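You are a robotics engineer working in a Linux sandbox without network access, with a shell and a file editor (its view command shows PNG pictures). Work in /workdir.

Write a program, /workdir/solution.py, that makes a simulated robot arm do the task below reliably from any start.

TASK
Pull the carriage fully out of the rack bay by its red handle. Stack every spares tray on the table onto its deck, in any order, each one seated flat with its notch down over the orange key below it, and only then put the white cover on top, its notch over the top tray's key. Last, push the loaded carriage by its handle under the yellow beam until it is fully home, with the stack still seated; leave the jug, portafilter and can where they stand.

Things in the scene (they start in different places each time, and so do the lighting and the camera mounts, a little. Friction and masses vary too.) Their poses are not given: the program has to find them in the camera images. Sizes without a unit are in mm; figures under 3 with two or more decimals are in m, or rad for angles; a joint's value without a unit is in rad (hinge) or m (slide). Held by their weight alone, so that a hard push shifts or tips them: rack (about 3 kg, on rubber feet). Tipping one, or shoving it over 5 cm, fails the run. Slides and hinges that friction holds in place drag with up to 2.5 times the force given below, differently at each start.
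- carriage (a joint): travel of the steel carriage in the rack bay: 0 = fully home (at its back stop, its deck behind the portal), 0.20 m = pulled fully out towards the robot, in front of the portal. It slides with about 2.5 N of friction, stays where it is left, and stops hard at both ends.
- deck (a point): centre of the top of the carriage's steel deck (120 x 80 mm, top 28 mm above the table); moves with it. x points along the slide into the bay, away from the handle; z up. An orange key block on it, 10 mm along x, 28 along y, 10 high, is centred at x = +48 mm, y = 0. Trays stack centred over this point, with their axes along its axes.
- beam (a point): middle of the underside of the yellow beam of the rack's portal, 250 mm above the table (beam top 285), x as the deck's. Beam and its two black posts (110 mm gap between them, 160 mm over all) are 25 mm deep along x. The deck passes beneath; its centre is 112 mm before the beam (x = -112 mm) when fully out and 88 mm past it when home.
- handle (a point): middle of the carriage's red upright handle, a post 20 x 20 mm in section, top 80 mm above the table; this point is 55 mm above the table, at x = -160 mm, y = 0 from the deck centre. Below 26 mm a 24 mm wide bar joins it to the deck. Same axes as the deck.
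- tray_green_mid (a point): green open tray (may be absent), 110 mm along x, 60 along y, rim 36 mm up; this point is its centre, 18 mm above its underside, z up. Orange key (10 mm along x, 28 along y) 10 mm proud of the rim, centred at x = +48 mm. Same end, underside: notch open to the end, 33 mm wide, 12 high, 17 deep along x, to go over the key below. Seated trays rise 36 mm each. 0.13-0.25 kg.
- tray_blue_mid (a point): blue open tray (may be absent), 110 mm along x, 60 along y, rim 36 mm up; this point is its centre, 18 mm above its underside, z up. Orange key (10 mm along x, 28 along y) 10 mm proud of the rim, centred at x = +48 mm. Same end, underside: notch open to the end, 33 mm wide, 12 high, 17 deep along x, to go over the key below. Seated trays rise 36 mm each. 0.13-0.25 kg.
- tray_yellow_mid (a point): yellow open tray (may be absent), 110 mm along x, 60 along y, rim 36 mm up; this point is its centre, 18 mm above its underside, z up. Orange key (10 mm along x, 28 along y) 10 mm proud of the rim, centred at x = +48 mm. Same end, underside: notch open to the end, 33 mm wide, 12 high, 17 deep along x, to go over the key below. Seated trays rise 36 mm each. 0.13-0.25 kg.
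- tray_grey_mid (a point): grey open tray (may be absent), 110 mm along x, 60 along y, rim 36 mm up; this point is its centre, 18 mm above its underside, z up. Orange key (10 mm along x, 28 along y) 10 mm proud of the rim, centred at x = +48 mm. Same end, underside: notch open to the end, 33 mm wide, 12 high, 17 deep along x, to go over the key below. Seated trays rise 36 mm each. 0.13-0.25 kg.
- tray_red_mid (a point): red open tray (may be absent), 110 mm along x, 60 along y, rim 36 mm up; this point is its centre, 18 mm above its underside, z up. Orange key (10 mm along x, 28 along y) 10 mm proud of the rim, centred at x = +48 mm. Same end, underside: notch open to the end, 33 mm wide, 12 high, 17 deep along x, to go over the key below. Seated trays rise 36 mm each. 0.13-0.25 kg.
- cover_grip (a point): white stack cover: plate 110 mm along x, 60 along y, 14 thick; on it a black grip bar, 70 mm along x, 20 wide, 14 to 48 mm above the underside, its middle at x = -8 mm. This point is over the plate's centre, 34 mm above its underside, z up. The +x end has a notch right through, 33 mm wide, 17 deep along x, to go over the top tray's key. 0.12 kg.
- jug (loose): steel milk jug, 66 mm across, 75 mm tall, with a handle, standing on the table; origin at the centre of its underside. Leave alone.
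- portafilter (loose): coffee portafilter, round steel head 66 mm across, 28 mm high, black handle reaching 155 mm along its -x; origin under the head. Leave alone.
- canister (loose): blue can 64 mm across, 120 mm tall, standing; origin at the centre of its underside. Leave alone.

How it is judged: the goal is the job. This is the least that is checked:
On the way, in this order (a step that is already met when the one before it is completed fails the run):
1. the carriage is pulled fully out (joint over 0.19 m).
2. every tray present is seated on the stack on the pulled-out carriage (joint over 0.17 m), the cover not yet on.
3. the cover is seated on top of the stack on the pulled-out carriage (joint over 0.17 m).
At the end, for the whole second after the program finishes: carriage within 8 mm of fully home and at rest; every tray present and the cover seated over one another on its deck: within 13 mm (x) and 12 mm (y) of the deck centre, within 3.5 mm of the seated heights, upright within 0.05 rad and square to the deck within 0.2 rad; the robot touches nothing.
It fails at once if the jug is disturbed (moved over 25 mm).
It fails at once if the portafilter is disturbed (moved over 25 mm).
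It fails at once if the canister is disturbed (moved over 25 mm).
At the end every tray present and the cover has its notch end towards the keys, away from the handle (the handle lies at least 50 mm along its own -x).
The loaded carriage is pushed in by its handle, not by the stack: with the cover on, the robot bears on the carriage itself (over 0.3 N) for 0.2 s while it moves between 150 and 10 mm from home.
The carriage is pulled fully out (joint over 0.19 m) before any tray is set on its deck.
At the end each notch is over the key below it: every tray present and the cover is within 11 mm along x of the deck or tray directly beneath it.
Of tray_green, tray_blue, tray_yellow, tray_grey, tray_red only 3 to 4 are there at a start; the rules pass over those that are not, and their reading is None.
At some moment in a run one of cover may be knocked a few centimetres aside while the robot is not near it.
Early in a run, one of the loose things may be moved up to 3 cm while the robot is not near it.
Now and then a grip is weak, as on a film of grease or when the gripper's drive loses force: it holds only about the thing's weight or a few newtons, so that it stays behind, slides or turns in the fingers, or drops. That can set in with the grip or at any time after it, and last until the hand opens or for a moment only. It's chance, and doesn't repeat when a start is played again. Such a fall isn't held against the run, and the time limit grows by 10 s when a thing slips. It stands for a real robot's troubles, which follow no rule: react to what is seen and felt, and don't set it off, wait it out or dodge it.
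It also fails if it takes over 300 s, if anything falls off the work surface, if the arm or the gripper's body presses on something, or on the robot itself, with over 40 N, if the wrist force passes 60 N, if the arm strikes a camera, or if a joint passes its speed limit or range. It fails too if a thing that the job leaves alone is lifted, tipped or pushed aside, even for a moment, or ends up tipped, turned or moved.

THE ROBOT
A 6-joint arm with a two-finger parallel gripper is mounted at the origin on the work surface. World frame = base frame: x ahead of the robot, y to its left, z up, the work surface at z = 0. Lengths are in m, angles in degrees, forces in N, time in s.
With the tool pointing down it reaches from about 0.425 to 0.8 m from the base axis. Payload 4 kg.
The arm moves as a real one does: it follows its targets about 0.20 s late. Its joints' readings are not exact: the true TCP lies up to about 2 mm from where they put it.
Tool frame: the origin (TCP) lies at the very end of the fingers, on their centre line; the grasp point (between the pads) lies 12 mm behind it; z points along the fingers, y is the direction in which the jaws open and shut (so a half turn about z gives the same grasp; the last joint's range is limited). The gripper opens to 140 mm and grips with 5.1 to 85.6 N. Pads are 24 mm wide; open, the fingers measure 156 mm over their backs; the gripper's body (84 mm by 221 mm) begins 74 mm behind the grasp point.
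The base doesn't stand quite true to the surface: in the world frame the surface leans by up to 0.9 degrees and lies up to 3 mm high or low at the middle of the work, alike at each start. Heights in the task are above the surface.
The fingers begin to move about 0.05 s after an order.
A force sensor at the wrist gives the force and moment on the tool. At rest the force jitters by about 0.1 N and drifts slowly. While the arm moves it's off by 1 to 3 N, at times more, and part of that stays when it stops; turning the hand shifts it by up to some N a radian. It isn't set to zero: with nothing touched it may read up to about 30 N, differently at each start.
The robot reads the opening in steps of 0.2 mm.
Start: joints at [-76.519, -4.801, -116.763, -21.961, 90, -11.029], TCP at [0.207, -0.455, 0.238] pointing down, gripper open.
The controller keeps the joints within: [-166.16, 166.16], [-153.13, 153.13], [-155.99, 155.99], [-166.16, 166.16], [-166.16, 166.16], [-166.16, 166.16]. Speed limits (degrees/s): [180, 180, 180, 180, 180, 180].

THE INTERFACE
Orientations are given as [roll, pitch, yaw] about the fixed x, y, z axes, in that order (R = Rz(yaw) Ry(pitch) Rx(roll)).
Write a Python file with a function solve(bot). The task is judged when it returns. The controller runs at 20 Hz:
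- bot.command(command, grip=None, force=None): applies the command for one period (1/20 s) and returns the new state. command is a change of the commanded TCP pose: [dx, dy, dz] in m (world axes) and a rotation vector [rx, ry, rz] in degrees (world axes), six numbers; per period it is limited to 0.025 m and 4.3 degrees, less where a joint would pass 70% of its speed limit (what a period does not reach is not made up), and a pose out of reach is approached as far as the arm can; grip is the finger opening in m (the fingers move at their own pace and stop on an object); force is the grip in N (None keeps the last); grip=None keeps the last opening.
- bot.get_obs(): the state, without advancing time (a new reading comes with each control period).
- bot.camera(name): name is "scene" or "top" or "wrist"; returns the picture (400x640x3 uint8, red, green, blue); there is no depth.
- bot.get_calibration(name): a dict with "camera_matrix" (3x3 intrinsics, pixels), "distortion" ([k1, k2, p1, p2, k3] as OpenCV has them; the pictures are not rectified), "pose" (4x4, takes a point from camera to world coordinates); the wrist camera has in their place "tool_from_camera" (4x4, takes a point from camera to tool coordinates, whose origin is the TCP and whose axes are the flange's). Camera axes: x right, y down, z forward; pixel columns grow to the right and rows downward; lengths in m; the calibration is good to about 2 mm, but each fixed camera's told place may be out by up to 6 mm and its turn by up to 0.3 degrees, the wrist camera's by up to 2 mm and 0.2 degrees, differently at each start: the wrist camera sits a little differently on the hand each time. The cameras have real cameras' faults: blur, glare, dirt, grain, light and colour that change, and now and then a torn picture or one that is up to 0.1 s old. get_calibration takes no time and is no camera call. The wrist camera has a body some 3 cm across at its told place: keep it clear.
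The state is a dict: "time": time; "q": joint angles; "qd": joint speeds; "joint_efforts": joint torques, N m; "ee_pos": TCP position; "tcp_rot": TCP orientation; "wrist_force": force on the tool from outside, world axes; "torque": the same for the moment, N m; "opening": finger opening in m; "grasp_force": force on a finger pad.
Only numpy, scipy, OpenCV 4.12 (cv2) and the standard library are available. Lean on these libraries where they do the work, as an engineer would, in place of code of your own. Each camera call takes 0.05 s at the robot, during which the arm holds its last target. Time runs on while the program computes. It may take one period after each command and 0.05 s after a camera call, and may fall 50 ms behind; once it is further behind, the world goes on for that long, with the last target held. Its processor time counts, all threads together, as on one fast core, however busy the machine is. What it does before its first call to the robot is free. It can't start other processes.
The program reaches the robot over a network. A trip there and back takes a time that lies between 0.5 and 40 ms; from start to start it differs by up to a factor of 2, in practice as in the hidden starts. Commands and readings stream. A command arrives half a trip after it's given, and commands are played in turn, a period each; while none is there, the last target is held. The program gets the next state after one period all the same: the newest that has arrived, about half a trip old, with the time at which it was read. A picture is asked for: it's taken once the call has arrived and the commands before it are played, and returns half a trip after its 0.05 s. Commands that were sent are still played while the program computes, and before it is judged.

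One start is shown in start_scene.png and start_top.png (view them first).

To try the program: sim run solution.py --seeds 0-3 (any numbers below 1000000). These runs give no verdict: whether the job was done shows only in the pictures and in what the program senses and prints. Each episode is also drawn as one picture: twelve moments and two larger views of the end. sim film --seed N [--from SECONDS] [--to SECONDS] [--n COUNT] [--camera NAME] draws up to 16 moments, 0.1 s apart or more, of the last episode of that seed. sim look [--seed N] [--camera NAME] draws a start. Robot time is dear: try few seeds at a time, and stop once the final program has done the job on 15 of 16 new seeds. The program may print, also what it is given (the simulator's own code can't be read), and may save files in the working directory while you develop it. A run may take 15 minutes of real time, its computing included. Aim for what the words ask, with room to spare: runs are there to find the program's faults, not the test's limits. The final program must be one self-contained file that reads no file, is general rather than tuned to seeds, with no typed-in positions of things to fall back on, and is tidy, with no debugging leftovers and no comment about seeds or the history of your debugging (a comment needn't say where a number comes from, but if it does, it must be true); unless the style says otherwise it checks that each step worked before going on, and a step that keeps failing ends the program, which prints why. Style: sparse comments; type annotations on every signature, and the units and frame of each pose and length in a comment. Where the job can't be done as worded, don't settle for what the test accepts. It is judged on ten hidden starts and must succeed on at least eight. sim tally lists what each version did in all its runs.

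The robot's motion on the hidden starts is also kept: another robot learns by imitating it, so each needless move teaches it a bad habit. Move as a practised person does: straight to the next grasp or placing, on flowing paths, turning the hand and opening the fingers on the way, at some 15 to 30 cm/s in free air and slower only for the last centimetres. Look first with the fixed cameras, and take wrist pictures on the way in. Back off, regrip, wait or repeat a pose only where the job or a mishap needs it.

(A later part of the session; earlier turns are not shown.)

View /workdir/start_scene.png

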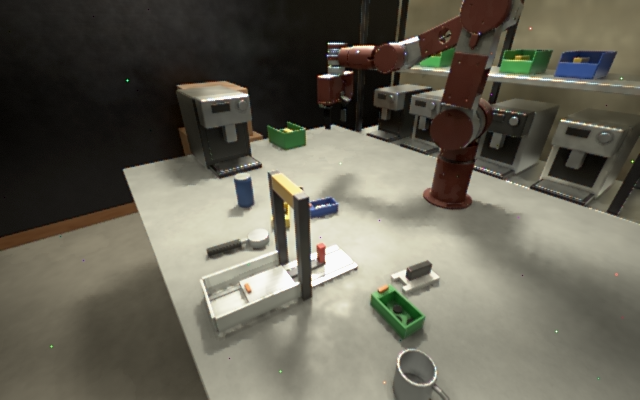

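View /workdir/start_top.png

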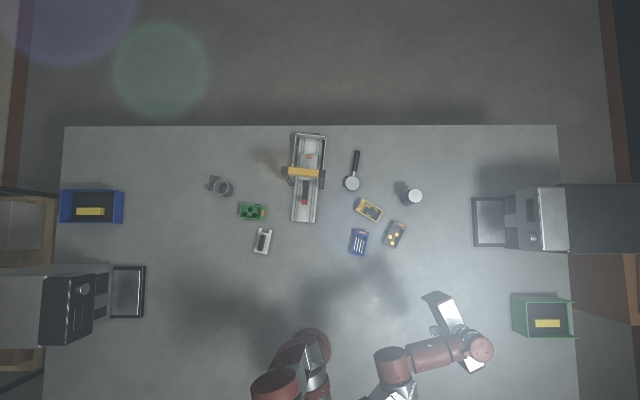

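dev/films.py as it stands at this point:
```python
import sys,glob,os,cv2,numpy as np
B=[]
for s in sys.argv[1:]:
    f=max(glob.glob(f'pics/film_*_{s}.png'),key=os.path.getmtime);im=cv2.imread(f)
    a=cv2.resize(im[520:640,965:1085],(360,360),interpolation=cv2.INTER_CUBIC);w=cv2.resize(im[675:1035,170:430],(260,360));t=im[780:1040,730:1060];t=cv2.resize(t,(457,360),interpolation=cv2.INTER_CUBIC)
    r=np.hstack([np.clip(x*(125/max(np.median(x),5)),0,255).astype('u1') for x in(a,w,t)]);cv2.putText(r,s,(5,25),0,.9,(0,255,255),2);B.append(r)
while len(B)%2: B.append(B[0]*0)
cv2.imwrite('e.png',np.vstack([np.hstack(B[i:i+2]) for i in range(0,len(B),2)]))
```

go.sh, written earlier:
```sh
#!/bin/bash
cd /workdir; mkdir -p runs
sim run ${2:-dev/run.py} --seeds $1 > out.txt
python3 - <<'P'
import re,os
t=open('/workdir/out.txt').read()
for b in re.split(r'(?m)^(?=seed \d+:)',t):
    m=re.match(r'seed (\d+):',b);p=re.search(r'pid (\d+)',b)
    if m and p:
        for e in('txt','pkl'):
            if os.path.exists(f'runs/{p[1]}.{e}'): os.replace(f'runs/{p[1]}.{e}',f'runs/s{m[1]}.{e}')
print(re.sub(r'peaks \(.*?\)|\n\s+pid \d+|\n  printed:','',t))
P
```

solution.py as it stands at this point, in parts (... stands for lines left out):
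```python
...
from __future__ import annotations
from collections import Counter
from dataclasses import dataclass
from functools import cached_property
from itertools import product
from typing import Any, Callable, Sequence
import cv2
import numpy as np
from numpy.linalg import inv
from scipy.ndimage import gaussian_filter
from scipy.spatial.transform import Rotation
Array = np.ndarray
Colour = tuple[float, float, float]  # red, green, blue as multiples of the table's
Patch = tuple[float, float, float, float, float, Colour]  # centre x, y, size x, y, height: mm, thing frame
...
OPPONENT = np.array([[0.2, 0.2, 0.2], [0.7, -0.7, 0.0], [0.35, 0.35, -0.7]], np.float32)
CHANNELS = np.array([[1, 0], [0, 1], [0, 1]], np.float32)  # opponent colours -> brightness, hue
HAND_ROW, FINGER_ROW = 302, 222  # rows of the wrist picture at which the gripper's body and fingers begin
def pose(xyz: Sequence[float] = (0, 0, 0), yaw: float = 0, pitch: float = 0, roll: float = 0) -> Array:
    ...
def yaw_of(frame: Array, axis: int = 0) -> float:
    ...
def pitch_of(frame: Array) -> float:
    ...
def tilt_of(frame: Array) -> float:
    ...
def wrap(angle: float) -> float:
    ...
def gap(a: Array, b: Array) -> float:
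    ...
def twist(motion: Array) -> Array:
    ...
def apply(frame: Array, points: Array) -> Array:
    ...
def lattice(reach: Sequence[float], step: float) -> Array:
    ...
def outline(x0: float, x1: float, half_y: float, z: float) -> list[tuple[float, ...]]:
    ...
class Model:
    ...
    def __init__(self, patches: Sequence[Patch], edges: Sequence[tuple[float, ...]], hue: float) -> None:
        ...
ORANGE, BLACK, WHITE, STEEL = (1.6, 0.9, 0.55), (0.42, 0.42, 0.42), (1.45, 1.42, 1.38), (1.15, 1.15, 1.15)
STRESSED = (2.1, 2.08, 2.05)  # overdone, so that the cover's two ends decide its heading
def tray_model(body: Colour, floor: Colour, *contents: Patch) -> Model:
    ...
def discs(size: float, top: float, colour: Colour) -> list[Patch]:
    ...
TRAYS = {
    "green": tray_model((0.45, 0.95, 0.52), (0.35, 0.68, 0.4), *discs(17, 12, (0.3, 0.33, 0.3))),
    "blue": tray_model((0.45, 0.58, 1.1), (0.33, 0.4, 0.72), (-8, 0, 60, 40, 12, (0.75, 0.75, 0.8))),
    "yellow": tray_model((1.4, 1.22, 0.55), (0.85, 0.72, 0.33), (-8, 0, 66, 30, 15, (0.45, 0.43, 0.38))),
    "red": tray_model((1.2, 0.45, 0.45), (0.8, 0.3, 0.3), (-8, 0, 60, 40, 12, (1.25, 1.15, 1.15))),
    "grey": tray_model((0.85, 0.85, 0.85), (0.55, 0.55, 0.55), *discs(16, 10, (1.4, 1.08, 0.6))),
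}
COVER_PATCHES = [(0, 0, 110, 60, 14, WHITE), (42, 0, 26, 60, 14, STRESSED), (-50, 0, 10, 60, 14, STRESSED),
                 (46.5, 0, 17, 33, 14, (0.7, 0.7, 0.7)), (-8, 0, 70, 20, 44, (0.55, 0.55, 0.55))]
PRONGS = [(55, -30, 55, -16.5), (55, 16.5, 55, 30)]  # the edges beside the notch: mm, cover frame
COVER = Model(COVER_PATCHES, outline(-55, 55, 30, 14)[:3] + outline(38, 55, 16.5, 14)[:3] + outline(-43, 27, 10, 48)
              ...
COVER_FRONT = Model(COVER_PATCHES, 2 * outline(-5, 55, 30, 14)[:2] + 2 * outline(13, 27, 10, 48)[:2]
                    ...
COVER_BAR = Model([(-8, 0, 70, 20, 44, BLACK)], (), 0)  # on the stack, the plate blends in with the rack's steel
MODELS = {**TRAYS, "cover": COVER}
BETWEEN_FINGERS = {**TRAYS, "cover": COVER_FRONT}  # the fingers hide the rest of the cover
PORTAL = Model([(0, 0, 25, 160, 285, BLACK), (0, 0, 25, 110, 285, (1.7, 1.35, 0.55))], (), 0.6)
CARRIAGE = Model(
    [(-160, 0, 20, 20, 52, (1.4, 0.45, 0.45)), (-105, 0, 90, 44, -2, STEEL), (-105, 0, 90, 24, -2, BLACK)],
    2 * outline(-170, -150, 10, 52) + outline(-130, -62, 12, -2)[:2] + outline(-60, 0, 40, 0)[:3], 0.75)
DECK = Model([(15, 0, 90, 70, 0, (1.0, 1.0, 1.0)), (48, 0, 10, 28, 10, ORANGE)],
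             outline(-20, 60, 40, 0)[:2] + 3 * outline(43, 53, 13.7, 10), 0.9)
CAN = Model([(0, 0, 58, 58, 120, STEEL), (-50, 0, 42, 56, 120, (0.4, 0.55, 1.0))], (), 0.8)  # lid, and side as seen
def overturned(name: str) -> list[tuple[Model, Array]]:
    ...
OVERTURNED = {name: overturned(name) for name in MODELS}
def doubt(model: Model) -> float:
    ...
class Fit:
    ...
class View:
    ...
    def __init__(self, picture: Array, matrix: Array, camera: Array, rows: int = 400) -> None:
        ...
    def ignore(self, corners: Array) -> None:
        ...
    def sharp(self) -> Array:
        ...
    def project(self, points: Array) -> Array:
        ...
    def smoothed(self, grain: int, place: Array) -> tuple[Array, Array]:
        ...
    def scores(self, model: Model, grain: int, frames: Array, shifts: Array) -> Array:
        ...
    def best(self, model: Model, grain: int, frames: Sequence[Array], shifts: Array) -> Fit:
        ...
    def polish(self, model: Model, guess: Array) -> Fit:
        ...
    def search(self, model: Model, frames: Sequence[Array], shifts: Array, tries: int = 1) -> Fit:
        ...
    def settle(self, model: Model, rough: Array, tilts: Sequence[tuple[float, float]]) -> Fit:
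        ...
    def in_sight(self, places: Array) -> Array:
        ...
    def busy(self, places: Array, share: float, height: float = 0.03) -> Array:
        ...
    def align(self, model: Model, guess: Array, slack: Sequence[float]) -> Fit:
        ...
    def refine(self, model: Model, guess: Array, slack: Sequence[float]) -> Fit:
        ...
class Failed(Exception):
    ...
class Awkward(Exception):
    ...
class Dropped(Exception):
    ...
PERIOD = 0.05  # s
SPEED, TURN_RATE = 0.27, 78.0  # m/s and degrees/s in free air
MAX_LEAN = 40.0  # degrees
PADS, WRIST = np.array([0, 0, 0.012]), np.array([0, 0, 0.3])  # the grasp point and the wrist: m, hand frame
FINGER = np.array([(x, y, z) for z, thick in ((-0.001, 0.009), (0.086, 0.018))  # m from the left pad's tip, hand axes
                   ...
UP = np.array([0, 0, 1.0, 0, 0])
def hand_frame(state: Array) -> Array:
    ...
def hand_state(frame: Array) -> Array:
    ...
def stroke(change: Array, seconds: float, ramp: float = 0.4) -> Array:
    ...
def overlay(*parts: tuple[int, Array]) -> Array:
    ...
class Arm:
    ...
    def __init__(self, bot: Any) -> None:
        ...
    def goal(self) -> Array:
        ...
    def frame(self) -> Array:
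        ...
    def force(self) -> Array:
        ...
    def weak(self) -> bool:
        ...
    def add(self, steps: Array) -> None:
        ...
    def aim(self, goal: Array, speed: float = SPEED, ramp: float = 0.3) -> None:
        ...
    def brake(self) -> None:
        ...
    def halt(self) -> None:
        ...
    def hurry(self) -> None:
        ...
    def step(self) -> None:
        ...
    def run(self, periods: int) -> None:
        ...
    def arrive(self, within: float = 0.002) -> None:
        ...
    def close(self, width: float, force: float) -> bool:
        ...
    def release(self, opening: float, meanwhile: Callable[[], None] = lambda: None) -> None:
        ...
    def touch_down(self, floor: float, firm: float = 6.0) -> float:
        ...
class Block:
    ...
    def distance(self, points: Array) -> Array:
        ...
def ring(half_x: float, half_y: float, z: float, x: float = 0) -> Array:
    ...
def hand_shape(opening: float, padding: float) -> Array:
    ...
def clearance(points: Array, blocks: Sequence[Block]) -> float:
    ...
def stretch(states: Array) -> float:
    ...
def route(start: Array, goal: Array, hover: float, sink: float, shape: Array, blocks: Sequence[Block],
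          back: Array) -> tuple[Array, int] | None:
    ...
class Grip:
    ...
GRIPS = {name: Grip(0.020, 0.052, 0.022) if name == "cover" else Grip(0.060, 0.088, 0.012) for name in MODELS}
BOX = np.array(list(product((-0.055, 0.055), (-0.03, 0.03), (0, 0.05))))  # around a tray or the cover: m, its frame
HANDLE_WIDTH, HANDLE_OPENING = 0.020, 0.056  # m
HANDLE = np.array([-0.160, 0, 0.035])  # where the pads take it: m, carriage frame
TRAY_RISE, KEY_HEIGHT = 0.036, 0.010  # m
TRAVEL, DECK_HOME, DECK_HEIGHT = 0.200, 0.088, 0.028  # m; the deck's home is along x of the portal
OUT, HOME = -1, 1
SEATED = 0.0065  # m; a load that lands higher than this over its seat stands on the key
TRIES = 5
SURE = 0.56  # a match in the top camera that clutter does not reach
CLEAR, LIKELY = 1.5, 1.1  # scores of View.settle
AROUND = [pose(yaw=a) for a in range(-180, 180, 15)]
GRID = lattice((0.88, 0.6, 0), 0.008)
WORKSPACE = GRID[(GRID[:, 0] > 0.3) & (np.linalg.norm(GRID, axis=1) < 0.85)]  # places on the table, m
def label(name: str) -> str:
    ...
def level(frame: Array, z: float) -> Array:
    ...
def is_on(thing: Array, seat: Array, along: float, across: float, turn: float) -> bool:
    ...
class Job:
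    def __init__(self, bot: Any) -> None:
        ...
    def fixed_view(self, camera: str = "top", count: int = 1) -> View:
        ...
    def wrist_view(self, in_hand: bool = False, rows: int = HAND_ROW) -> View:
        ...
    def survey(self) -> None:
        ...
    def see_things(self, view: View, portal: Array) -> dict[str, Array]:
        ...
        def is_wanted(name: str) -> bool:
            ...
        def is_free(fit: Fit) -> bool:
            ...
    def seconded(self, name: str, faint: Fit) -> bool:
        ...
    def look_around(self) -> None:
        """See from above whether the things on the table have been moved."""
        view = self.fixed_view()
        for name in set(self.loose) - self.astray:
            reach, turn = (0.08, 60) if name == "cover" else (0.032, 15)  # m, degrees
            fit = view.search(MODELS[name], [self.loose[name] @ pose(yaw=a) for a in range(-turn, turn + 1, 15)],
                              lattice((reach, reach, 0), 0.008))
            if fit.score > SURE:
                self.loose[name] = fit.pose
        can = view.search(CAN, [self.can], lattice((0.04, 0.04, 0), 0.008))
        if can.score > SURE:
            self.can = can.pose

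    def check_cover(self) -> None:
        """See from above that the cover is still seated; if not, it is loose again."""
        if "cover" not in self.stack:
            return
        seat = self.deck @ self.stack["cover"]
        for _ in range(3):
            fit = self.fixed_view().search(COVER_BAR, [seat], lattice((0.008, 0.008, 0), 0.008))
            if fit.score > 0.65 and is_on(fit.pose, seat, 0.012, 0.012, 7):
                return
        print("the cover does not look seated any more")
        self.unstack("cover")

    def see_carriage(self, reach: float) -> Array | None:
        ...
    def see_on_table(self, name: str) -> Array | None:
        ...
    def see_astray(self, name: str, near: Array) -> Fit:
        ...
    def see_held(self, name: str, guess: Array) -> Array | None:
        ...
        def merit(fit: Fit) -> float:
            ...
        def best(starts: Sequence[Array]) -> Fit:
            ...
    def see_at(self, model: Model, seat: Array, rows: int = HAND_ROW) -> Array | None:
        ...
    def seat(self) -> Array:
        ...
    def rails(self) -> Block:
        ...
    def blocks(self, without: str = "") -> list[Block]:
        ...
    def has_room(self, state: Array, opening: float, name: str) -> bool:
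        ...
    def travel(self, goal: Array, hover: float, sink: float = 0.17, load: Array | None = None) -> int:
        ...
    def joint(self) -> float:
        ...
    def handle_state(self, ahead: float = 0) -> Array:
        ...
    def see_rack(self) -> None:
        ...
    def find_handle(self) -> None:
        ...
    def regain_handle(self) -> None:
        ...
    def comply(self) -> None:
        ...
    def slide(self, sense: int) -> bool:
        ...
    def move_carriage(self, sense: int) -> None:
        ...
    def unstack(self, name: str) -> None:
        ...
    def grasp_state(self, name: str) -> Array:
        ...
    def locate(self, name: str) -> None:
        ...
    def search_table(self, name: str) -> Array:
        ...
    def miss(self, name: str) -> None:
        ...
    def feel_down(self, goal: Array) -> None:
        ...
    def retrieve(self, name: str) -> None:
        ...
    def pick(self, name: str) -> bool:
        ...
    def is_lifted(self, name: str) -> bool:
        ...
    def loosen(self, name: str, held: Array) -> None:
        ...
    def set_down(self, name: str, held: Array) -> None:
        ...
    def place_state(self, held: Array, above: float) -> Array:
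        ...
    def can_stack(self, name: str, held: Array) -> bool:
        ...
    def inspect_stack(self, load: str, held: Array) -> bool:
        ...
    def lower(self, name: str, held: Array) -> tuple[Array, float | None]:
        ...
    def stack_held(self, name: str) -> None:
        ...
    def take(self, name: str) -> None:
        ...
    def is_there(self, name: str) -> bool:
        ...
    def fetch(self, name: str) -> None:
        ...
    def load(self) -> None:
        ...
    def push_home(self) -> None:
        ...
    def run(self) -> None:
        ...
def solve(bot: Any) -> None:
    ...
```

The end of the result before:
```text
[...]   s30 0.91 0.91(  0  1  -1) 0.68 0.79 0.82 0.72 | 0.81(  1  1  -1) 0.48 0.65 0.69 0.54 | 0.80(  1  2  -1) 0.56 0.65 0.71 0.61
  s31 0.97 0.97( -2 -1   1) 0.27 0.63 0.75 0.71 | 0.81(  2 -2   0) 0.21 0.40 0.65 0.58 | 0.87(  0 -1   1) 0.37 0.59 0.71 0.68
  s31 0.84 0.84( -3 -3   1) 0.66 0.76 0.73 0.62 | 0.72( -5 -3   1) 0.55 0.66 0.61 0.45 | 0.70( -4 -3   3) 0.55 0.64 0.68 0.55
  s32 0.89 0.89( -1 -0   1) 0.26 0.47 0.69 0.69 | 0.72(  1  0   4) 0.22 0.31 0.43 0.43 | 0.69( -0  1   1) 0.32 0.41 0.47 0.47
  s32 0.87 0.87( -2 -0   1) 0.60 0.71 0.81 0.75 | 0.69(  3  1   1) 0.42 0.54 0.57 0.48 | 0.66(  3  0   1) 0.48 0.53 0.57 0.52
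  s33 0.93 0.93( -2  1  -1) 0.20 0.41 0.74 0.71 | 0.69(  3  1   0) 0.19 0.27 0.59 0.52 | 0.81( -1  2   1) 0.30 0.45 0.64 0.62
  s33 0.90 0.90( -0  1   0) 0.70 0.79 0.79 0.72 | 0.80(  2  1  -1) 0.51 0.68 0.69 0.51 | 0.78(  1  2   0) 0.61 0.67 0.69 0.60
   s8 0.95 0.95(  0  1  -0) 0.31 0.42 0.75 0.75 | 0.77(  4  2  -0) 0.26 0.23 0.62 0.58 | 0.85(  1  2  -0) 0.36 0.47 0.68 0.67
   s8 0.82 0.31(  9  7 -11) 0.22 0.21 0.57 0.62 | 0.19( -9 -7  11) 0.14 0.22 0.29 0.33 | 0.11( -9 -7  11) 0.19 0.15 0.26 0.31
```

```bash
cd /workdir && cp solution.py dev/v6.py && python3 - <<'E'
s=open('solution.py').read()
old='''            fit = self.fixed_view().search(COVER_BAR, [seat], lattice((0.008, 0.008, 0), 0.008))
            if fit.score > 0.65 and is_on(fit.pose, seat, 0.012, 0.012, 7):
                return
'''
new='''            view = self.fixed_view()
            near, far = view.polish(COVER_BAR, seat), view.search(COVER_BAR, [seat], lattice((0.016, 0.008, 0), 0.008))
            if near.score > max(0.65, far.score - 0.07) and is_on(near.pose, seat, 0.012, 0.012, 7):
                return
'''
assert s.count(old)==1
open('solution.py','w').write(s.replace(old,new))
t=open('dev/t_bar2.py').read().split("            out=[]")[0]+'''            out=[]
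            for dx,dy in((0,0),(-.03,0),(.03,0),(0,.02),(0,-.02)):
                s=seat@S.pose((dx,dy,0));near,far=v.polish(S.COVER_BAR,s),v.search(S.COVER_BAR,[s],S.lattice((.016,.008,0),.008))
                out.append('%s %.2f/%.2f'%('OK ' if near.score>max(.65,far.score-.07) and S.is_on(near.pose,s,.012,.012,7) else 'off',near.score,far.score))
            print('%5s'%os.path.basename(f)[:-4],m[2],' | '.join(out))
'''
open('dev/t_bar3.py','w').write(t)
E
awk 'length>120' solution.py; python3 dev/t_bar3.py
cat > dev/doubt.py <<'E'
exec(open('/workdir/dev/run.py').read())
_s=S.Job.survey
def survey(self):
    _s(self)
    trays=[n for n in self.loose if n!='cover']
    if len(trays)==4: self.doubtful=trays[0]
    else:
        name=[n for n in S.TRAYS if n not in trays][0]
        free=[p for p in S.WORKSPACE if .5<np.linalg.norm(p)<.65 and abs(p[1])>.2 and p[0]<.55]
        p=max(free,key=lambda p:min(np.linalg.norm(p[:2]-f[:2,3]) for f in [*self.loose.values(),self.can]))
        self.loose[name]=S.pose(p,20);self.doubtful=name
    print('doubtful',self.doubtful,len(trays))
S.Job.survey=survey
E
```

```text
   s1 0.94 OK  0.94/0.94 | off 0.20/0.80 | off 0.75/0.87 | off 0.36/0.84 | off 0.20/0.47
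   s1 0.51 off 0.49/0.51 | off 0.11/0.54 | off 0.42/0.50 | off 0.35/0.42 | off 0.50/0.56
  s20 0.96 OK  0.96/0.96 | off 0.29/0.67 | off 0.69/0.85 | off 0.44/0.92 | off 0.05/0.75
  s20 0.90 OK  0.90/0.90 | off 0.63/0.81 | off 0.77/0.90 | off 0.34/0.86 | off 0.14/0.70
 s211 0.88 OK  0.88/0.88 | off 0.48/0.72 | off 0.61/0.78 | off 0.16/0.80 | off -0.00/0.40
 s211 0.85 OK  0.82/0.85 | OK  0.79/0.85 | off 0.69/0.79 | off 0.33/0.76 | off 0.20/0.78
  s22 0.89 OK  0.89/0.89 | off 0.41/0.66 | OK  0.70/0.70 | off -0.41/0.67 | off 0.33/0.84
  s22 0.86 OK  0.86/0.84 | off 0.77/0.85 | off 0.68/0.78 | off -0.40/0.61 | off 0.54/0.84
  s23 0.94 OK  0.94/0.94 | off 0.32/0.80 | OK  0.68/0.68 | off 0.53/0.91 | off 0.41/0.51
  s23 0.92 OK  0.92/0.92 | off 0.77/0.92 | OK  0.75/0.80 | off 0.48/0.88 | off 0.50/0.61
   s3 0.96 OK  0.96/0.96 | off 0.37/0.72 | off 0.64/0.64 | off 0.32/0.92 | off 0.19/0.65
   s3 0.41 off 0.41/0.41 | off 0.60/0.62 | off 0.39/0.49 | off 0.28/0.31 | off 0.30/0.41
  s30 0.94 OK  0.94/0.94 | off 0.28/0.77 | off 0.68/0.82 | off 0.43/0.89 | off 0.09/0.78
  s30 0.91 OK  0.91/0.91 | off 0.68/0.89 | off 0.72/0.85 | off 0.37/0.84 | off 0.01/0.75
  s31 0.97 OK  0.97/0.97 | off 0.27/0.90 | off 0.71/0.79 | off -0.03/0.81 | off 0.33/0.92
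  s31 0.84 OK  0.84/0.84 | off 0.66/0.82 | off 0.62/0.82 | off 0.08/0.46 | off 0.52/0.82
  s32 0.89 OK  0.89/0.89 | off 0.26/0.78 | OK  0.69/0.75 | off 0.33/0.81 | off 0.47/0.79
  s32 0.87 OK  0.87/0.87 | off 0.60/0.81 | OK  0.75/0.82 | off 0.10/0.78 | off 0.44/0.77
  s33 0.93 OK  0.93/0.93 | off 0.20/0.80 | off 0.71/0.80 | off 0.38/0.89 | off 0.24/0.71
  s33 0.90 OK  0.90/0.90 | off 0.70/0.86 | off 0.72/0.85 | off 0.45/0.85 | off 0.15/0.55
   s8 0.95 OK  0.95/0.95 | off 0.31/0.76 | OK  0.75/0.75 | off 0.44/0.75 | off 0.10/0.76
   s8 0.82 off 0.31/0.81 | off 0.22/0.77 | off 0.62/0.85 | off 0.89/0.89 | OK  0.79/0.80
```

```bash
cd /workdir && sed -i 's/(.016,.008,0)/(.032,.008,0)/; s/far.score-.07/far.score-.06/' dev/t_bar3.py && python3 dev/t_bar3.py
```

```text
   s1 0.94 OK  0.94/0.94 | off 0.20/0.94 | off 0.75/0.94 | off 0.36/0.76 | off 0.20/0.47
   s1 0.51 off 0.49/0.51 | off 0.11/0.54 | off 0.42/0.50 | off 0.35/0.56 | off 0.50/0.56
  s20 0.96 OK  0.96/0.96 | off 0.29/0.96 | off 0.69/0.96 | off 0.44/0.92 | off 0.05/0.75
  s20 0.90 OK  0.90/0.90 | off 0.63/0.90 | off 0.77/0.90 | off 0.34/0.86 | off 0.14/0.70
 s211 0.88 OK  0.88/0.88 | off 0.48/0.87 | off 0.61/0.88 | off 0.16/0.80 | off -0.00/0.40
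 s211 0.85 OK  0.82/0.85 | off 0.79/0.85 | off 0.69/0.83 | off 0.33/0.76 | off 0.20/0.79
  s22 0.89 OK  0.89/0.89 | off 0.41/0.89 | off 0.70/0.89 | off -0.41/0.66 | off 0.33/0.84
  s22 0.86 OK  0.86/0.84 | off 0.77/0.86 | off 0.68/0.85 | off -0.40/0.61 | off 0.54/0.84
  s23 0.94 OK  0.94/0.94 | off 0.32/0.94 | off 0.68/0.95 | off 0.53/0.91 | off 0.41/0.51
  s23 0.92 OK  0.92/0.92 | off 0.77/0.92 | off 0.75/0.92 | off 0.48/0.83 | off 0.50/0.59
   s3 0.96 OK  0.96/0.96 | off 0.37/0.96 | off 0.64/0.96 | off 0.32/0.92 | off 0.19/0.65
   s3 0.41 off 0.41/0.59 | off 0.60/0.62 | off 0.39/0.49 | off 0.28/0.31 | off 0.30/0.45
  s30 0.94 OK  0.94/0.94 | off 0.28/0.94 | off 0.68/0.94 | off 0.43/0.89 | off 0.09/0.78
  s30 0.91 OK  0.91/0.91 | off 0.68/0.91 | off 0.72/0.91 | off 0.37/0.84 | off 0.01/0.58
  s31 0.97 OK  0.97/0.97 | off 0.27/0.97 | off 0.71/0.97 | off -0.03/0.81 | off 0.33/0.92
  s31 0.84 OK  0.84/0.84 | off 0.66/0.84 | off 0.62/0.84 | off 0.08/0.46 | off 0.52/0.82
  s32 0.89 OK  0.89/0.89 | off 0.26/0.89 | off 0.69/0.89 | off 0.33/0.81 | off 0.47/0.79
  s32 0.87 OK  0.87/0.87 | off 0.60/0.87 | off 0.75/0.87 | off 0.10/0.78 | off 0.44/0.77
  s33 0.93 OK  0.93/0.93 | off 0.20/0.93 | off 0.71/0.93 | off 0.38/0.89 | off 0.24/0.70
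  s33 0.90 OK  0.90/0.90 | off 0.70/0.90 | off 0.72/0.91 | off 0.45/0.85 | off 0.15/0.55
   s8 0.95 OK  0.95/0.95 | off 0.31/0.95 | off 0.75/0.95 | off 0.44/0.75 | off 0.10/0.17
   s8 0.82 off 0.31/0.82 | off 0.22/0.77 | off 0.62/0.85 | off 0.89/0.89 | OK  0.79/0.80
```

```bash
cd /workdir && sed -i 's/\[seat\], lattice((0.016, 0.008, 0), 0.008))/[seat], lattice((0.032, 0.008, 0), 0.008))/; s/max(0.65, far.score - 0.07)/max(0.65, far.score - 0.06)/' solution.py && diff dev/v6.py solution.py; dev/go.sh 30-31 dev/doubt.py; grep -h "is_there" runs/s30.txt runs/s31.txt; python3 dev/films.py 30 31
```

View /workdir/e.png

```text
731,732c731,733
<             fit = self.fixed_view().search(COVER_BAR, [seat], lattice((0.008, 0.008, 0), 0.008))
<             if fit.score > 0.65 and is_on(fit.pose, seat, 0.012, 0.012, 7):
---
>             view = self.fixed_view()
>             near, far = view.polish(COVER_BAR, seat), view.search(COVER_BAR, [seat], lattice((0.032, 0.008, 0), 0.008))
>             if near.score > max(0.65, far.score - 0.06) and is_on(near.pose, seat, 0.012, 0.012, 7):
seed 30: ran (44.35 s, 1.0 s of it while the program computed)
  : {'wrist_N': 18.94, 'joint_speed': 0.48}
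    doubtful green 3
    33.9 the grip on the cover is not sound
    42.6 done: yellow, blue, red, cover stacked and the carriage home
seed 31: ran (45.58 s, 0.63 s of it while the program computed)
  : {'wrist_N': 17.38, 'joint_speed': 0.46}
    doubtful yellow 4
    16.6 the grip on the blue tray is not sound
    43.9 done: grey, blue, yellow, red, cover stacked and the carriage home
seed 30 drawn, picture: /workdir/pics/film_82_30.png
seed 31 drawn, picture: /workdir/pics/film_82_31.png
2 run

 10.34 is_there ['green'] -> False
 21.89 is_there ['yellow'] -> True
```

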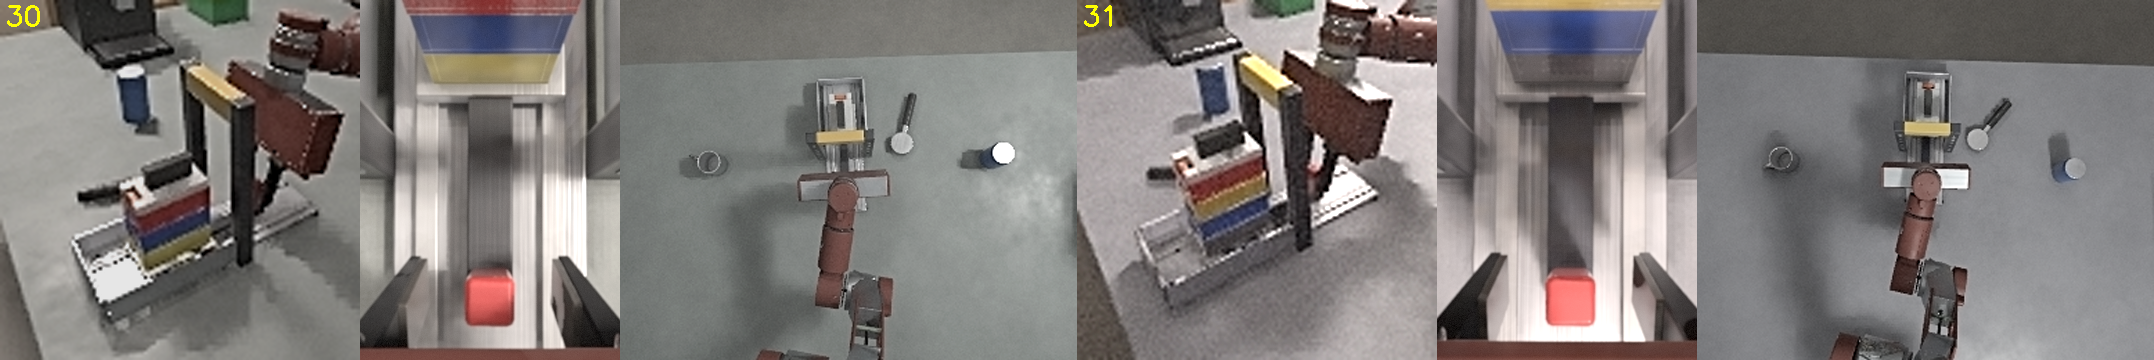

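```bash
cd /workdir && awk 'length>120' solution.py; md5sum solution.py; sim run solution.py --seeds 216-219 | grep -v "drawn\|printed" | sed 's/peaks (.*limit)//' && python3 dev/films.py 216 217 218 219
```

View /workdir/e.png

```text
38bc615e7817ecd49c376362a412949d  solution.py
seed 216: ran (45.53 s, 0.69 s of it while the program computed)
  : {'wrist_N': 32.15, 'joint_speed': 0.41}
    done: yellow, blue, green, grey, cover stacked and the carriage home
seed 217: ran (46.14 s, 0.78 s of it while the program computed)
  : {'wrist_N': 16.79, 'joint_speed': 0.54}
    done: green, blue, yellow, red, cover stacked and the carriage home
seed 218: ran (46.8 s, 0.7 s of it while the program computed)
  : {'wrist_N': 31.41, 'joint_speed': 0.56}
    the grip on the yellow tray is not sound
    the grip on the yellow tray is not sound
    done: blue, red, yellow, grey, cover stacked and the carriage home
seed 219: ran (45.28 s, 0.72 s of it while the program computed)
  : {'wrist_N': 21.67, 'joint_speed': 0.54}
    done: yellow, red, green, grey, cover stacked and the carriage home
4 run
```

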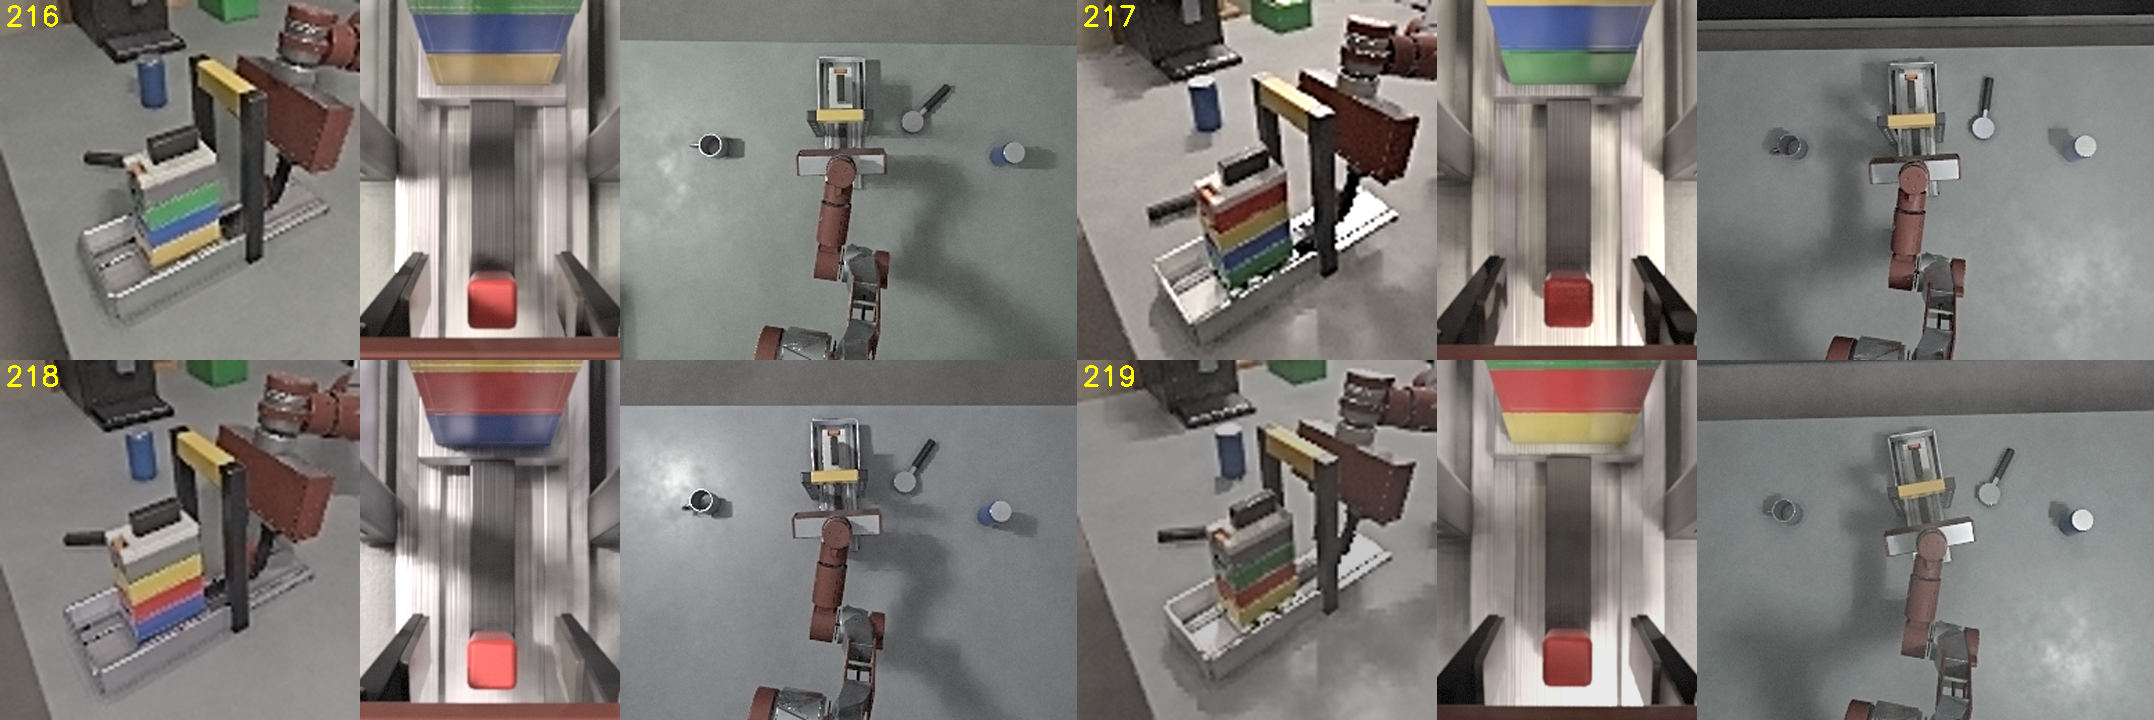

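```bash
cd /workdir && sim run solution.py --seeds 220-223 | grep -v "drawn\|printed" | sed 's/peaks (.*limit)//' && python3 dev/films.py 220 221 222 223
```

View /workdir/e.png

```text
seed 220: ran (37.95 s, 1.01 s of it while the program computed)
  : {'wrist_N': 22.56, 'joint_speed': 0.58}
    done: grey, green, yellow, cover stacked and the carriage home
seed 221: ran (46.74 s, 1.21 s of it while the program computed)
  : {'wrist_N': 18.52, 'joint_speed': 0.48}
    the grey tray sits askew in the fingers
    the grip on the blue tray is not sound
    done: grey, red, blue, cover stacked and the carriage home
seed 222: ran (44.84 s, 0.71 s of it while the program computed)
  : {'wrist_N': 30.63, 'joint_speed': 0.45}
    done: grey, blue, red, yellow, cover stacked and the carriage home
seed 223: ran (59.73 s, 2.12 s of it while the program computed)
  : {'wrist_N': 29.29, 'joint_speed': 0.53}
    the yellow tray sits askew in the fingers
    the yellow tray sits askew in the fingers
    the yellow tray sits askew in the fingers
    the yellow tray sits askew in the fingers
    the yellow tray has slipped out of the fingers
    the cover does not look seated
    done: yellow, blue, grey, cover stacked and the carriage home
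4 run
```

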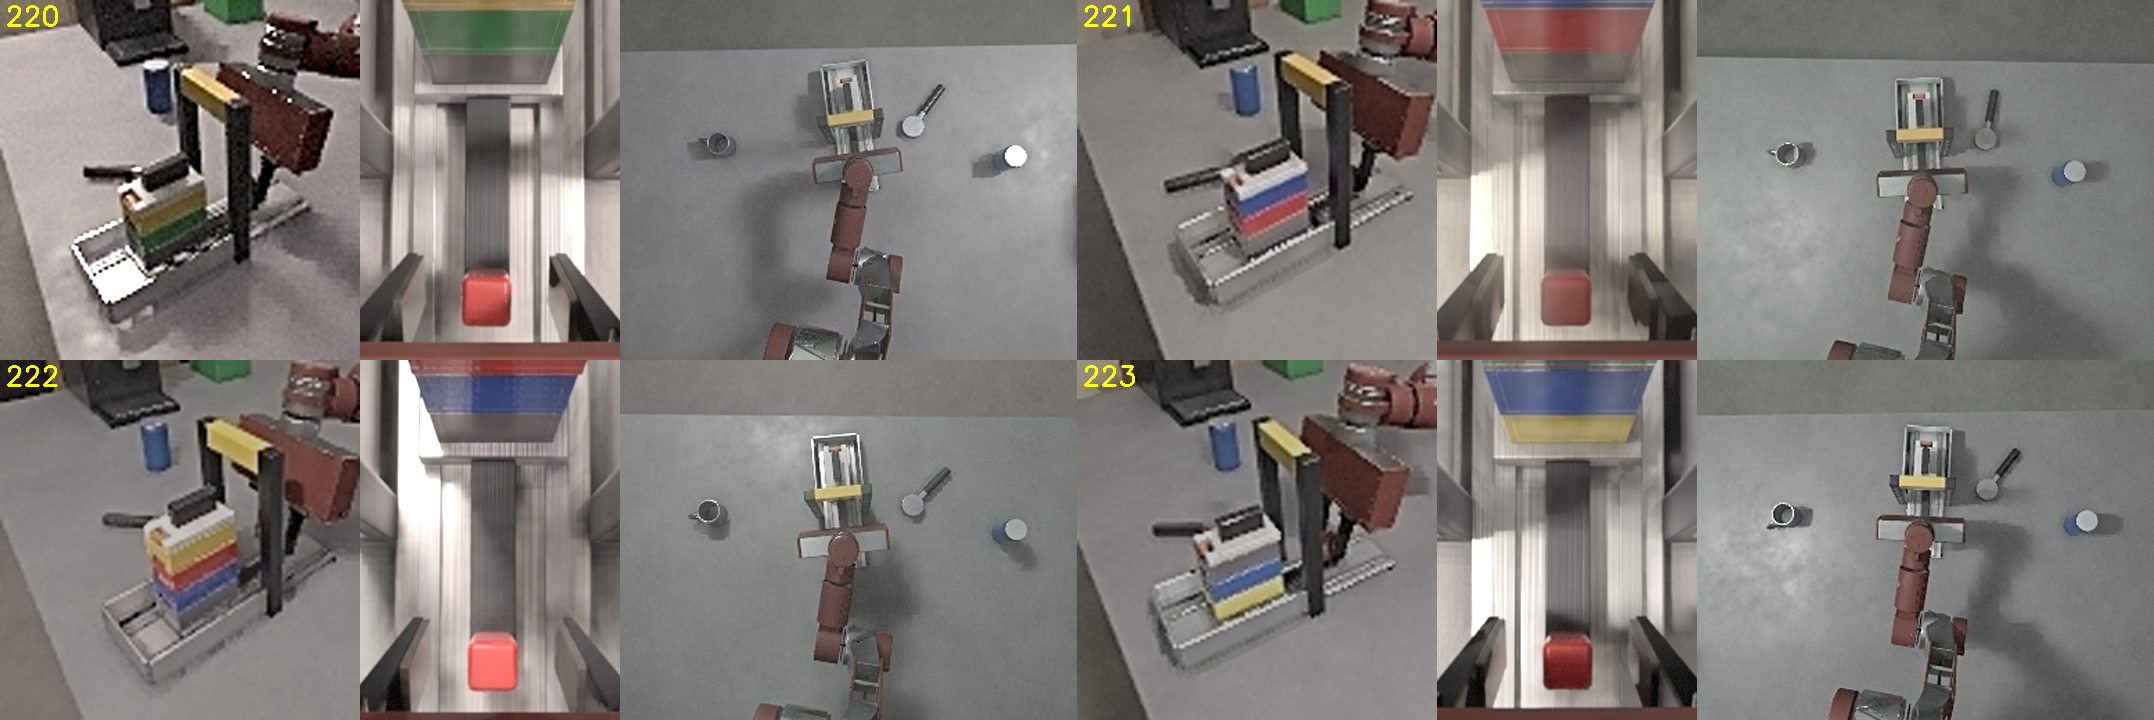

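```bash
cd /workdir && dev/go.sh 223; dev/go.sh 221; grep -v "pic[0-9]* \(search\|settle\)" runs/s223.txt | cut -c1-190 | sed -n 1,110p; cat dev/tr.py; sed -n 385,425p solution.py
```

```text
seed 223: ran (45.38 s, 1.12 s of it while the program computed)
  : {'wrist_N': 28.85, 'joint_speed': 0.51}
    11.2 the yellow tray sits askew in the fingers
    28.7 the grip on the grey tray is not sound
    43.6 done: yellow, blue, grey, cover stacked and the carriage home
seed 223 drawn, picture: /workdir/pics/film_91_223.png
1 run

seed 221: ran (46.37 s, 1.22 s of it while the program computed)
  : {'wrist_N': 17.91, 'joint_speed': 0.48}
    11.9 the grey tray sits askew in the fingers
    44.6 done: grey, red, blue, cover stacked and the carriage home
seed 221 drawn, picture: /workdir/pics/film_92_221.png
1 run

  0.00 seconded ['grey'] -> True
  0.00 see_things [] -> {'cover': array([[ 0.73963109, -0.67301251,  0.        ,  0.
  0.00 survey [] -> None deck (779.9 -7.5 28.0 | r0.0 p0.0 y-2.70) j 0.0330 mount 0.36
  0.00 travel [] -> 54
  4.32     pic4 refine ['carriage'] [0.57] (778.4 -12.3 25.3 | r-0.3 p-0.3 y-2.81) 0.012s
  4.32 see_carriage [] -> (778.4 -12.3 28.0 | r0.0 p0.0 y-2.81)
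  4.32 see_rack [] -> None
  5.16     pic5 refine ['carriage'] [0.61] (780.5 -13.7 26.2 | r-0.3 p-0.5 y-3.03) 0.008s
  5.16 see_carriage [] -> (780.5 -13.7 28.0 | r0.0 p0.0 y-3.03)
  5.16 see_rack [] -> None
  5.16 find_handle [] -> None deck (780.5 -13.7 28.0 | r0.0 p0.0 y-3.03) j 0.0330 mount 0.36
  7.81     pic6 refine ['carriage'] [0.58] (612.6 -2.9 27.5 | r0.2 p-0.4 y-2.83) 0.012s
  7.81 see_carriage [] -> (612.6 -2.9 28.0 | r0.0 p0.0 y-2.83)
  7.81 slide ['-1'] -> True deck (612.6 -4.2 28.0 | r0.0 p0.0 y-3.08) j 0.2000 mount 0.36
  7.81 move_carriage ['-1'] -> None
  7.81 travel [] -> 40
 10.06     pic7 refine ['yellow'] [0.91] (501.5 -376.4 0.8 | r0.2 p0.2 y79.84) 0.012s
 10.06 see_on_table ['yellow'] -> (501.5 -376.4 0.0 | r0.0 p0.0 y79.84)
 11.20 pick ['yellow'] -> True
 11.20 PRINT the yellow tray sits askew in the fingers
 11.20 travel [] -> 13
 13.55 set_down ['yellow'] -> None
 13.55 stack_held ['yellow'] -> None
 13.55 take ['yellow'] -> None
 13.55 fetch ['yellow'] -> None
 13.55 travel [] -> 15
 14.45     pic8 refine ['yellow'] [0.84] (504.7 -377.4 0.6 | r0.0 p0.4 y68.66) 0.012s
 14.45 see_on_table ['yellow'] -> (504.7 -377.4 0.0 | r0.0 p0.0 y68.66)
 15.64 pick ['yellow'] -> True
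 15.64 travel [] -> 40
 17.69 see_held ['yellow'] -> (-0.2 0.0 -13.4 | r-0.1 p0.4 y0.18)
 18.88 lower ['yellow'] -> (-0.2 0.0 -13.4 | r-0.1 p0.4 y0.18), -0.0011 seat (610.6 -4.1 28.0 | r0.0 p0.0 y-3.08) hand (612.1 -4.2 40.3 | r-0.0 p-0.2 y-3.08)
 18.93 look_around [] -> None
 19.08     pic11 refine ['yellow'] [0.92] (612.7 -4.4 27.4 | r-0.3 p0.6 y-2.97) 0.011s
 19.08     pic11 refine ['yellow'] [0.92] (612.9 -4.4 27.4 | r-0.2 p0.4 y-2.97) 0.008s
 19.08 see_at [] -> (612.7 -4.4 27.4 | r-0.3 p0.6 y-2.97)
 19.08 stack_held ['yellow'] -> None
 19.08 take ['yellow'] -> None
 19.08 fetch ['yellow'] -> None
 19.08 travel [] -> 38
 21.23     pic12 refine ['blue'] [0.84] (590.7 -257.4 -0.6 | r0.3 p0.1 y107.20) 0.012s
 21.23 see_on_table ['blue'] -> (590.7 -257.4 0.0 | r0.0 p0.0 y107.20)
 22.48 pick ['blue'] -> True
 22.48 travel [] -> 38
 24.43 see_held ['blue'] -> (0.3 0.0 -13.9 | r-0.0 p0.2 y0.16)
 25.47 lower ['blue'] -> (0.3 0.0 -13.9 | r-0.0 p0.2 y0.16), 0.0000 seat (610.6 -4.1 63.4 | r0.0 p0.0 y-3.08) hand (610.9 -4.1 77.3 | r-0.0 p-0.0 y-3.09)
 25.52 look_around [] -> None
 25.66     pic15 refine ['blue'] [0.79] (611.8 -4.1 62.7 | r-0.2 p0.3 y-2.92) 0.012s
 25.66     pic15 refine ['blue'] [0.79] (611.8 -4.1 62.7 | r-0.2 p0.2 y-2.92) 0.008s
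 25.66 see_at [] -> (611.8 -4.1 62.7 | r-0.2 p0.3 y-2.92)
 25.66 stack_held ['blue'] -> None
 25.66 take ['blue'] -> None
 25.66 fetch ['blue'] -> None
 25.66 travel [] -> 29
 27.36     pic16 refine ['grey'] [0.74] (607.3 239.7 -2.9 | r-0.1 p0.2 y38.78) 0.016s
 27.36 see_on_table ['grey'] -> (607.3 239.7 0.0 | r0.0 p0.0 y38.78)
 28.56 pick ['grey'] -> True
 28.56 travel [] -> 28
 28.71 lower ['grey'] -> (-1.1 0.0 -13.8 | r0.0 p0.1 y0.00), None seat (610.6 -4.1 99.4 | r0.0 p0.0 y-3.08) hand (608.4 239.9 13.4 | r-0.0 p-0.1 y38.78)
 28.71 PRINT the grip on the grey tray is not sound
 29.11 loosen ['grey'] -> None
 29.11 stack_held ['grey'] -> None
 29.11 take ['grey'] -> None
 29.11 fetch ['grey'] -> None
 29.46 pick ['grey'] -> True
 29.46 travel [] -> 28
 30.91 see_held ['grey'] -> (-1.0 0.0 -15.0 | r-0.1 p0.3 y0.10)
 32.05 lower ['grey'] -> (-1.0 0.0 -15.0 | r-0.1 p0.3 y0.10), -0.0001 seat (610.6 -4.1 99.4 | r0.0 p0.0 y-3.08) hand (613.0 -4.3 114.2 | r-0.0 p-0.2 y-3.08)
 32.10 look_around [] -> None
 32.24     pic19 refine ['grey'] [0.74] (613.2 -4.7 98.9 | r-0.3 p0.2 y-2.82) 0.008s
 32.24     pic19 refine ['grey'] [0.74] (613.2 -4.7 98.9 | r-0.3 p0.2 y-2.82) 0.012s
 32.24 see_at [] -> (613.2 -4.7 98.9 | r-0.3 p0.2 y-2.82)
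 32.24 stack_held ['grey'] -> None
 32.24 take ['grey'] -> None
 32.24 fetch ['grey'] -> None
 32.24 travel [] -> 31
 34.03     pic20 refine ['cover'] [0.87] (464.1 -216.0 -0.4 | r0.3 p0.3 y41.48) 0.012s
 34.03 see_on_table ['cover'] -> (464.1 -216.0 0.0 | r0.0 p0.0 y41.48)
 35.33 pick ['cover'] -> True
 35.33 travel [] -> 29
 36.83 see_held ['cover'] -> (-1.2 0.0 -21.3 | r0.0 p3.4 y0.26)
 37.83 lower ['cover'] -> (-1.2 0.0 -21.3 | r0.0 p3.4 y0.26), 0.0014 seat (610.6 -4.1 135.3 | r0.0 p0.0 y-3.08) hand (612.9 -4.3 158.9 | r-0.0 p-0.1 y-3.08)
 37.88 look_around [] -> None
 38.02     pic23 refine ['cover'] [0.54] (612.4 -3.3 139.2 | r-0.0 p2.0 y-3.28) 0.012s
 38.02     pic23 refine ['cover'] [0.54] (612.4 -3.4 139.2 | r-0.1 p2.0 y-3.16) 0.008s
 38.02 see_at [] -> (612.4 -3.3 139.2 | r-0.0 p2.0 y-3.28)
 38.02 stack_held ['cover'] -> None
 38.02 take ['cover'] -> None
 38.02 fetch ['cover'] -> None
 38.02 load [] -> None
 38.02 travel [] -> 23
 40.12 check_cover [] -> None
 43.61     pic25 refine ['carriage'] [0.79] (811.5 -15.1 25.1 | r-0.2 p-0.4 y-3.13) 0.016s
 43.61 see_carriage [] -> (811.5 -15.1 28.0 | r0.0 p0.0 y-3.13)
 43.61 slide ['1'] -> True deck (811.5 -14.9 28.0 | r0.0 p0.0 y-3.08) j 0.0000 mount 0.07
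 43.61 move_carriage ['1'] -> None
 43.61 push_home [] -> None
 43.61 check_cover [] -> None
 43.61 PRINT done: yellow, blue, grey, cover stacked and the carriage home
import sys,pickle,numpy as np
np.set_printoptions(precision=1,suppress=True,linewidth=200,floatmode='fixed')
d=pickle.load(open(f'runs/s{sys.argv[1]}.pkl','rb'));a,b=map(float,sys.argv[2:4]);k=int(sys.argv[4]) if len(sys.argv)>4 else 1
f0=d['log'][0][2]['wrist_force'];t0=d['log'][0][2]['torque']
for c,g,o,t in [l for l in d['log'] if a<=l[2]['time']<=b][::k]:
    print(f"{o['time']:.2f}",o['ee_pos']*1e3,'lead',(t[:3]+c[:3]-o['ee_pos'])*1e3,'F',o['wrist_force']-f0,'T',(o['torque']-t0)*100,f"op {o['opening']*1e3:.1f} gf {o['grasp_force']:.1f}")

    def __init__(self, bot: Any) -> None:
        self.bot = bot
        self.obs = bot.get_obs()
        self.target = np.array([0.207, -0.455, 0.238, self.obs["tcp_rot"][2], 0.0])  # the arm's stated start
        self.plan = np.zeros((0, 5))
        self.opening, self.squeeze = 0.14, 20.0  # m, N
        self.load_width = 0.0  # m; while it is set, losing the load raises Dropped

    @property
    def goal(self) -> Array:
        return self.target + self.plan.sum(0)

    @property
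    def frame(self) -> Array:
        """The measured hand frame."""
        roll, pitch, yaw = self.obs["tcp_rot"]
        return pose(self.obs["ee_pos"], yaw, pitch, roll) @ pose(roll=180)

    @property
    def force(self) -> Array:
        return np.array(self.obs["wrist_force"])

    @property
    def weak(self) -> bool:
        return self.obs["grasp_force"] < 0.8 * self.squeeze

    def add(self, steps: Array) -> None:
        self.plan = overlay((0, self.plan), (0, steps))

    def aim(self, goal: Array, speed: float = SPEED, ramp: float = 0.3) -> None:
        """Add the stroke (m/s, s) that makes the planned motion end at the hand state."""
        change = goal - self.goal
        seconds = max(np.linalg.norm(change[:3]) / speed, np.linalg.norm(change[3:]) / TURN_RATE)
        self.add(stroke(change, seconds, ramp))

    def brake(self) -> None:
        self.plan = self.plan[:3] * np.array([0.75, 0.5, 0.25])[:len(self.plan), None]

    def halt(self) -> None:
        """Take back the target's lead, so that the arm stops pushing."""
```

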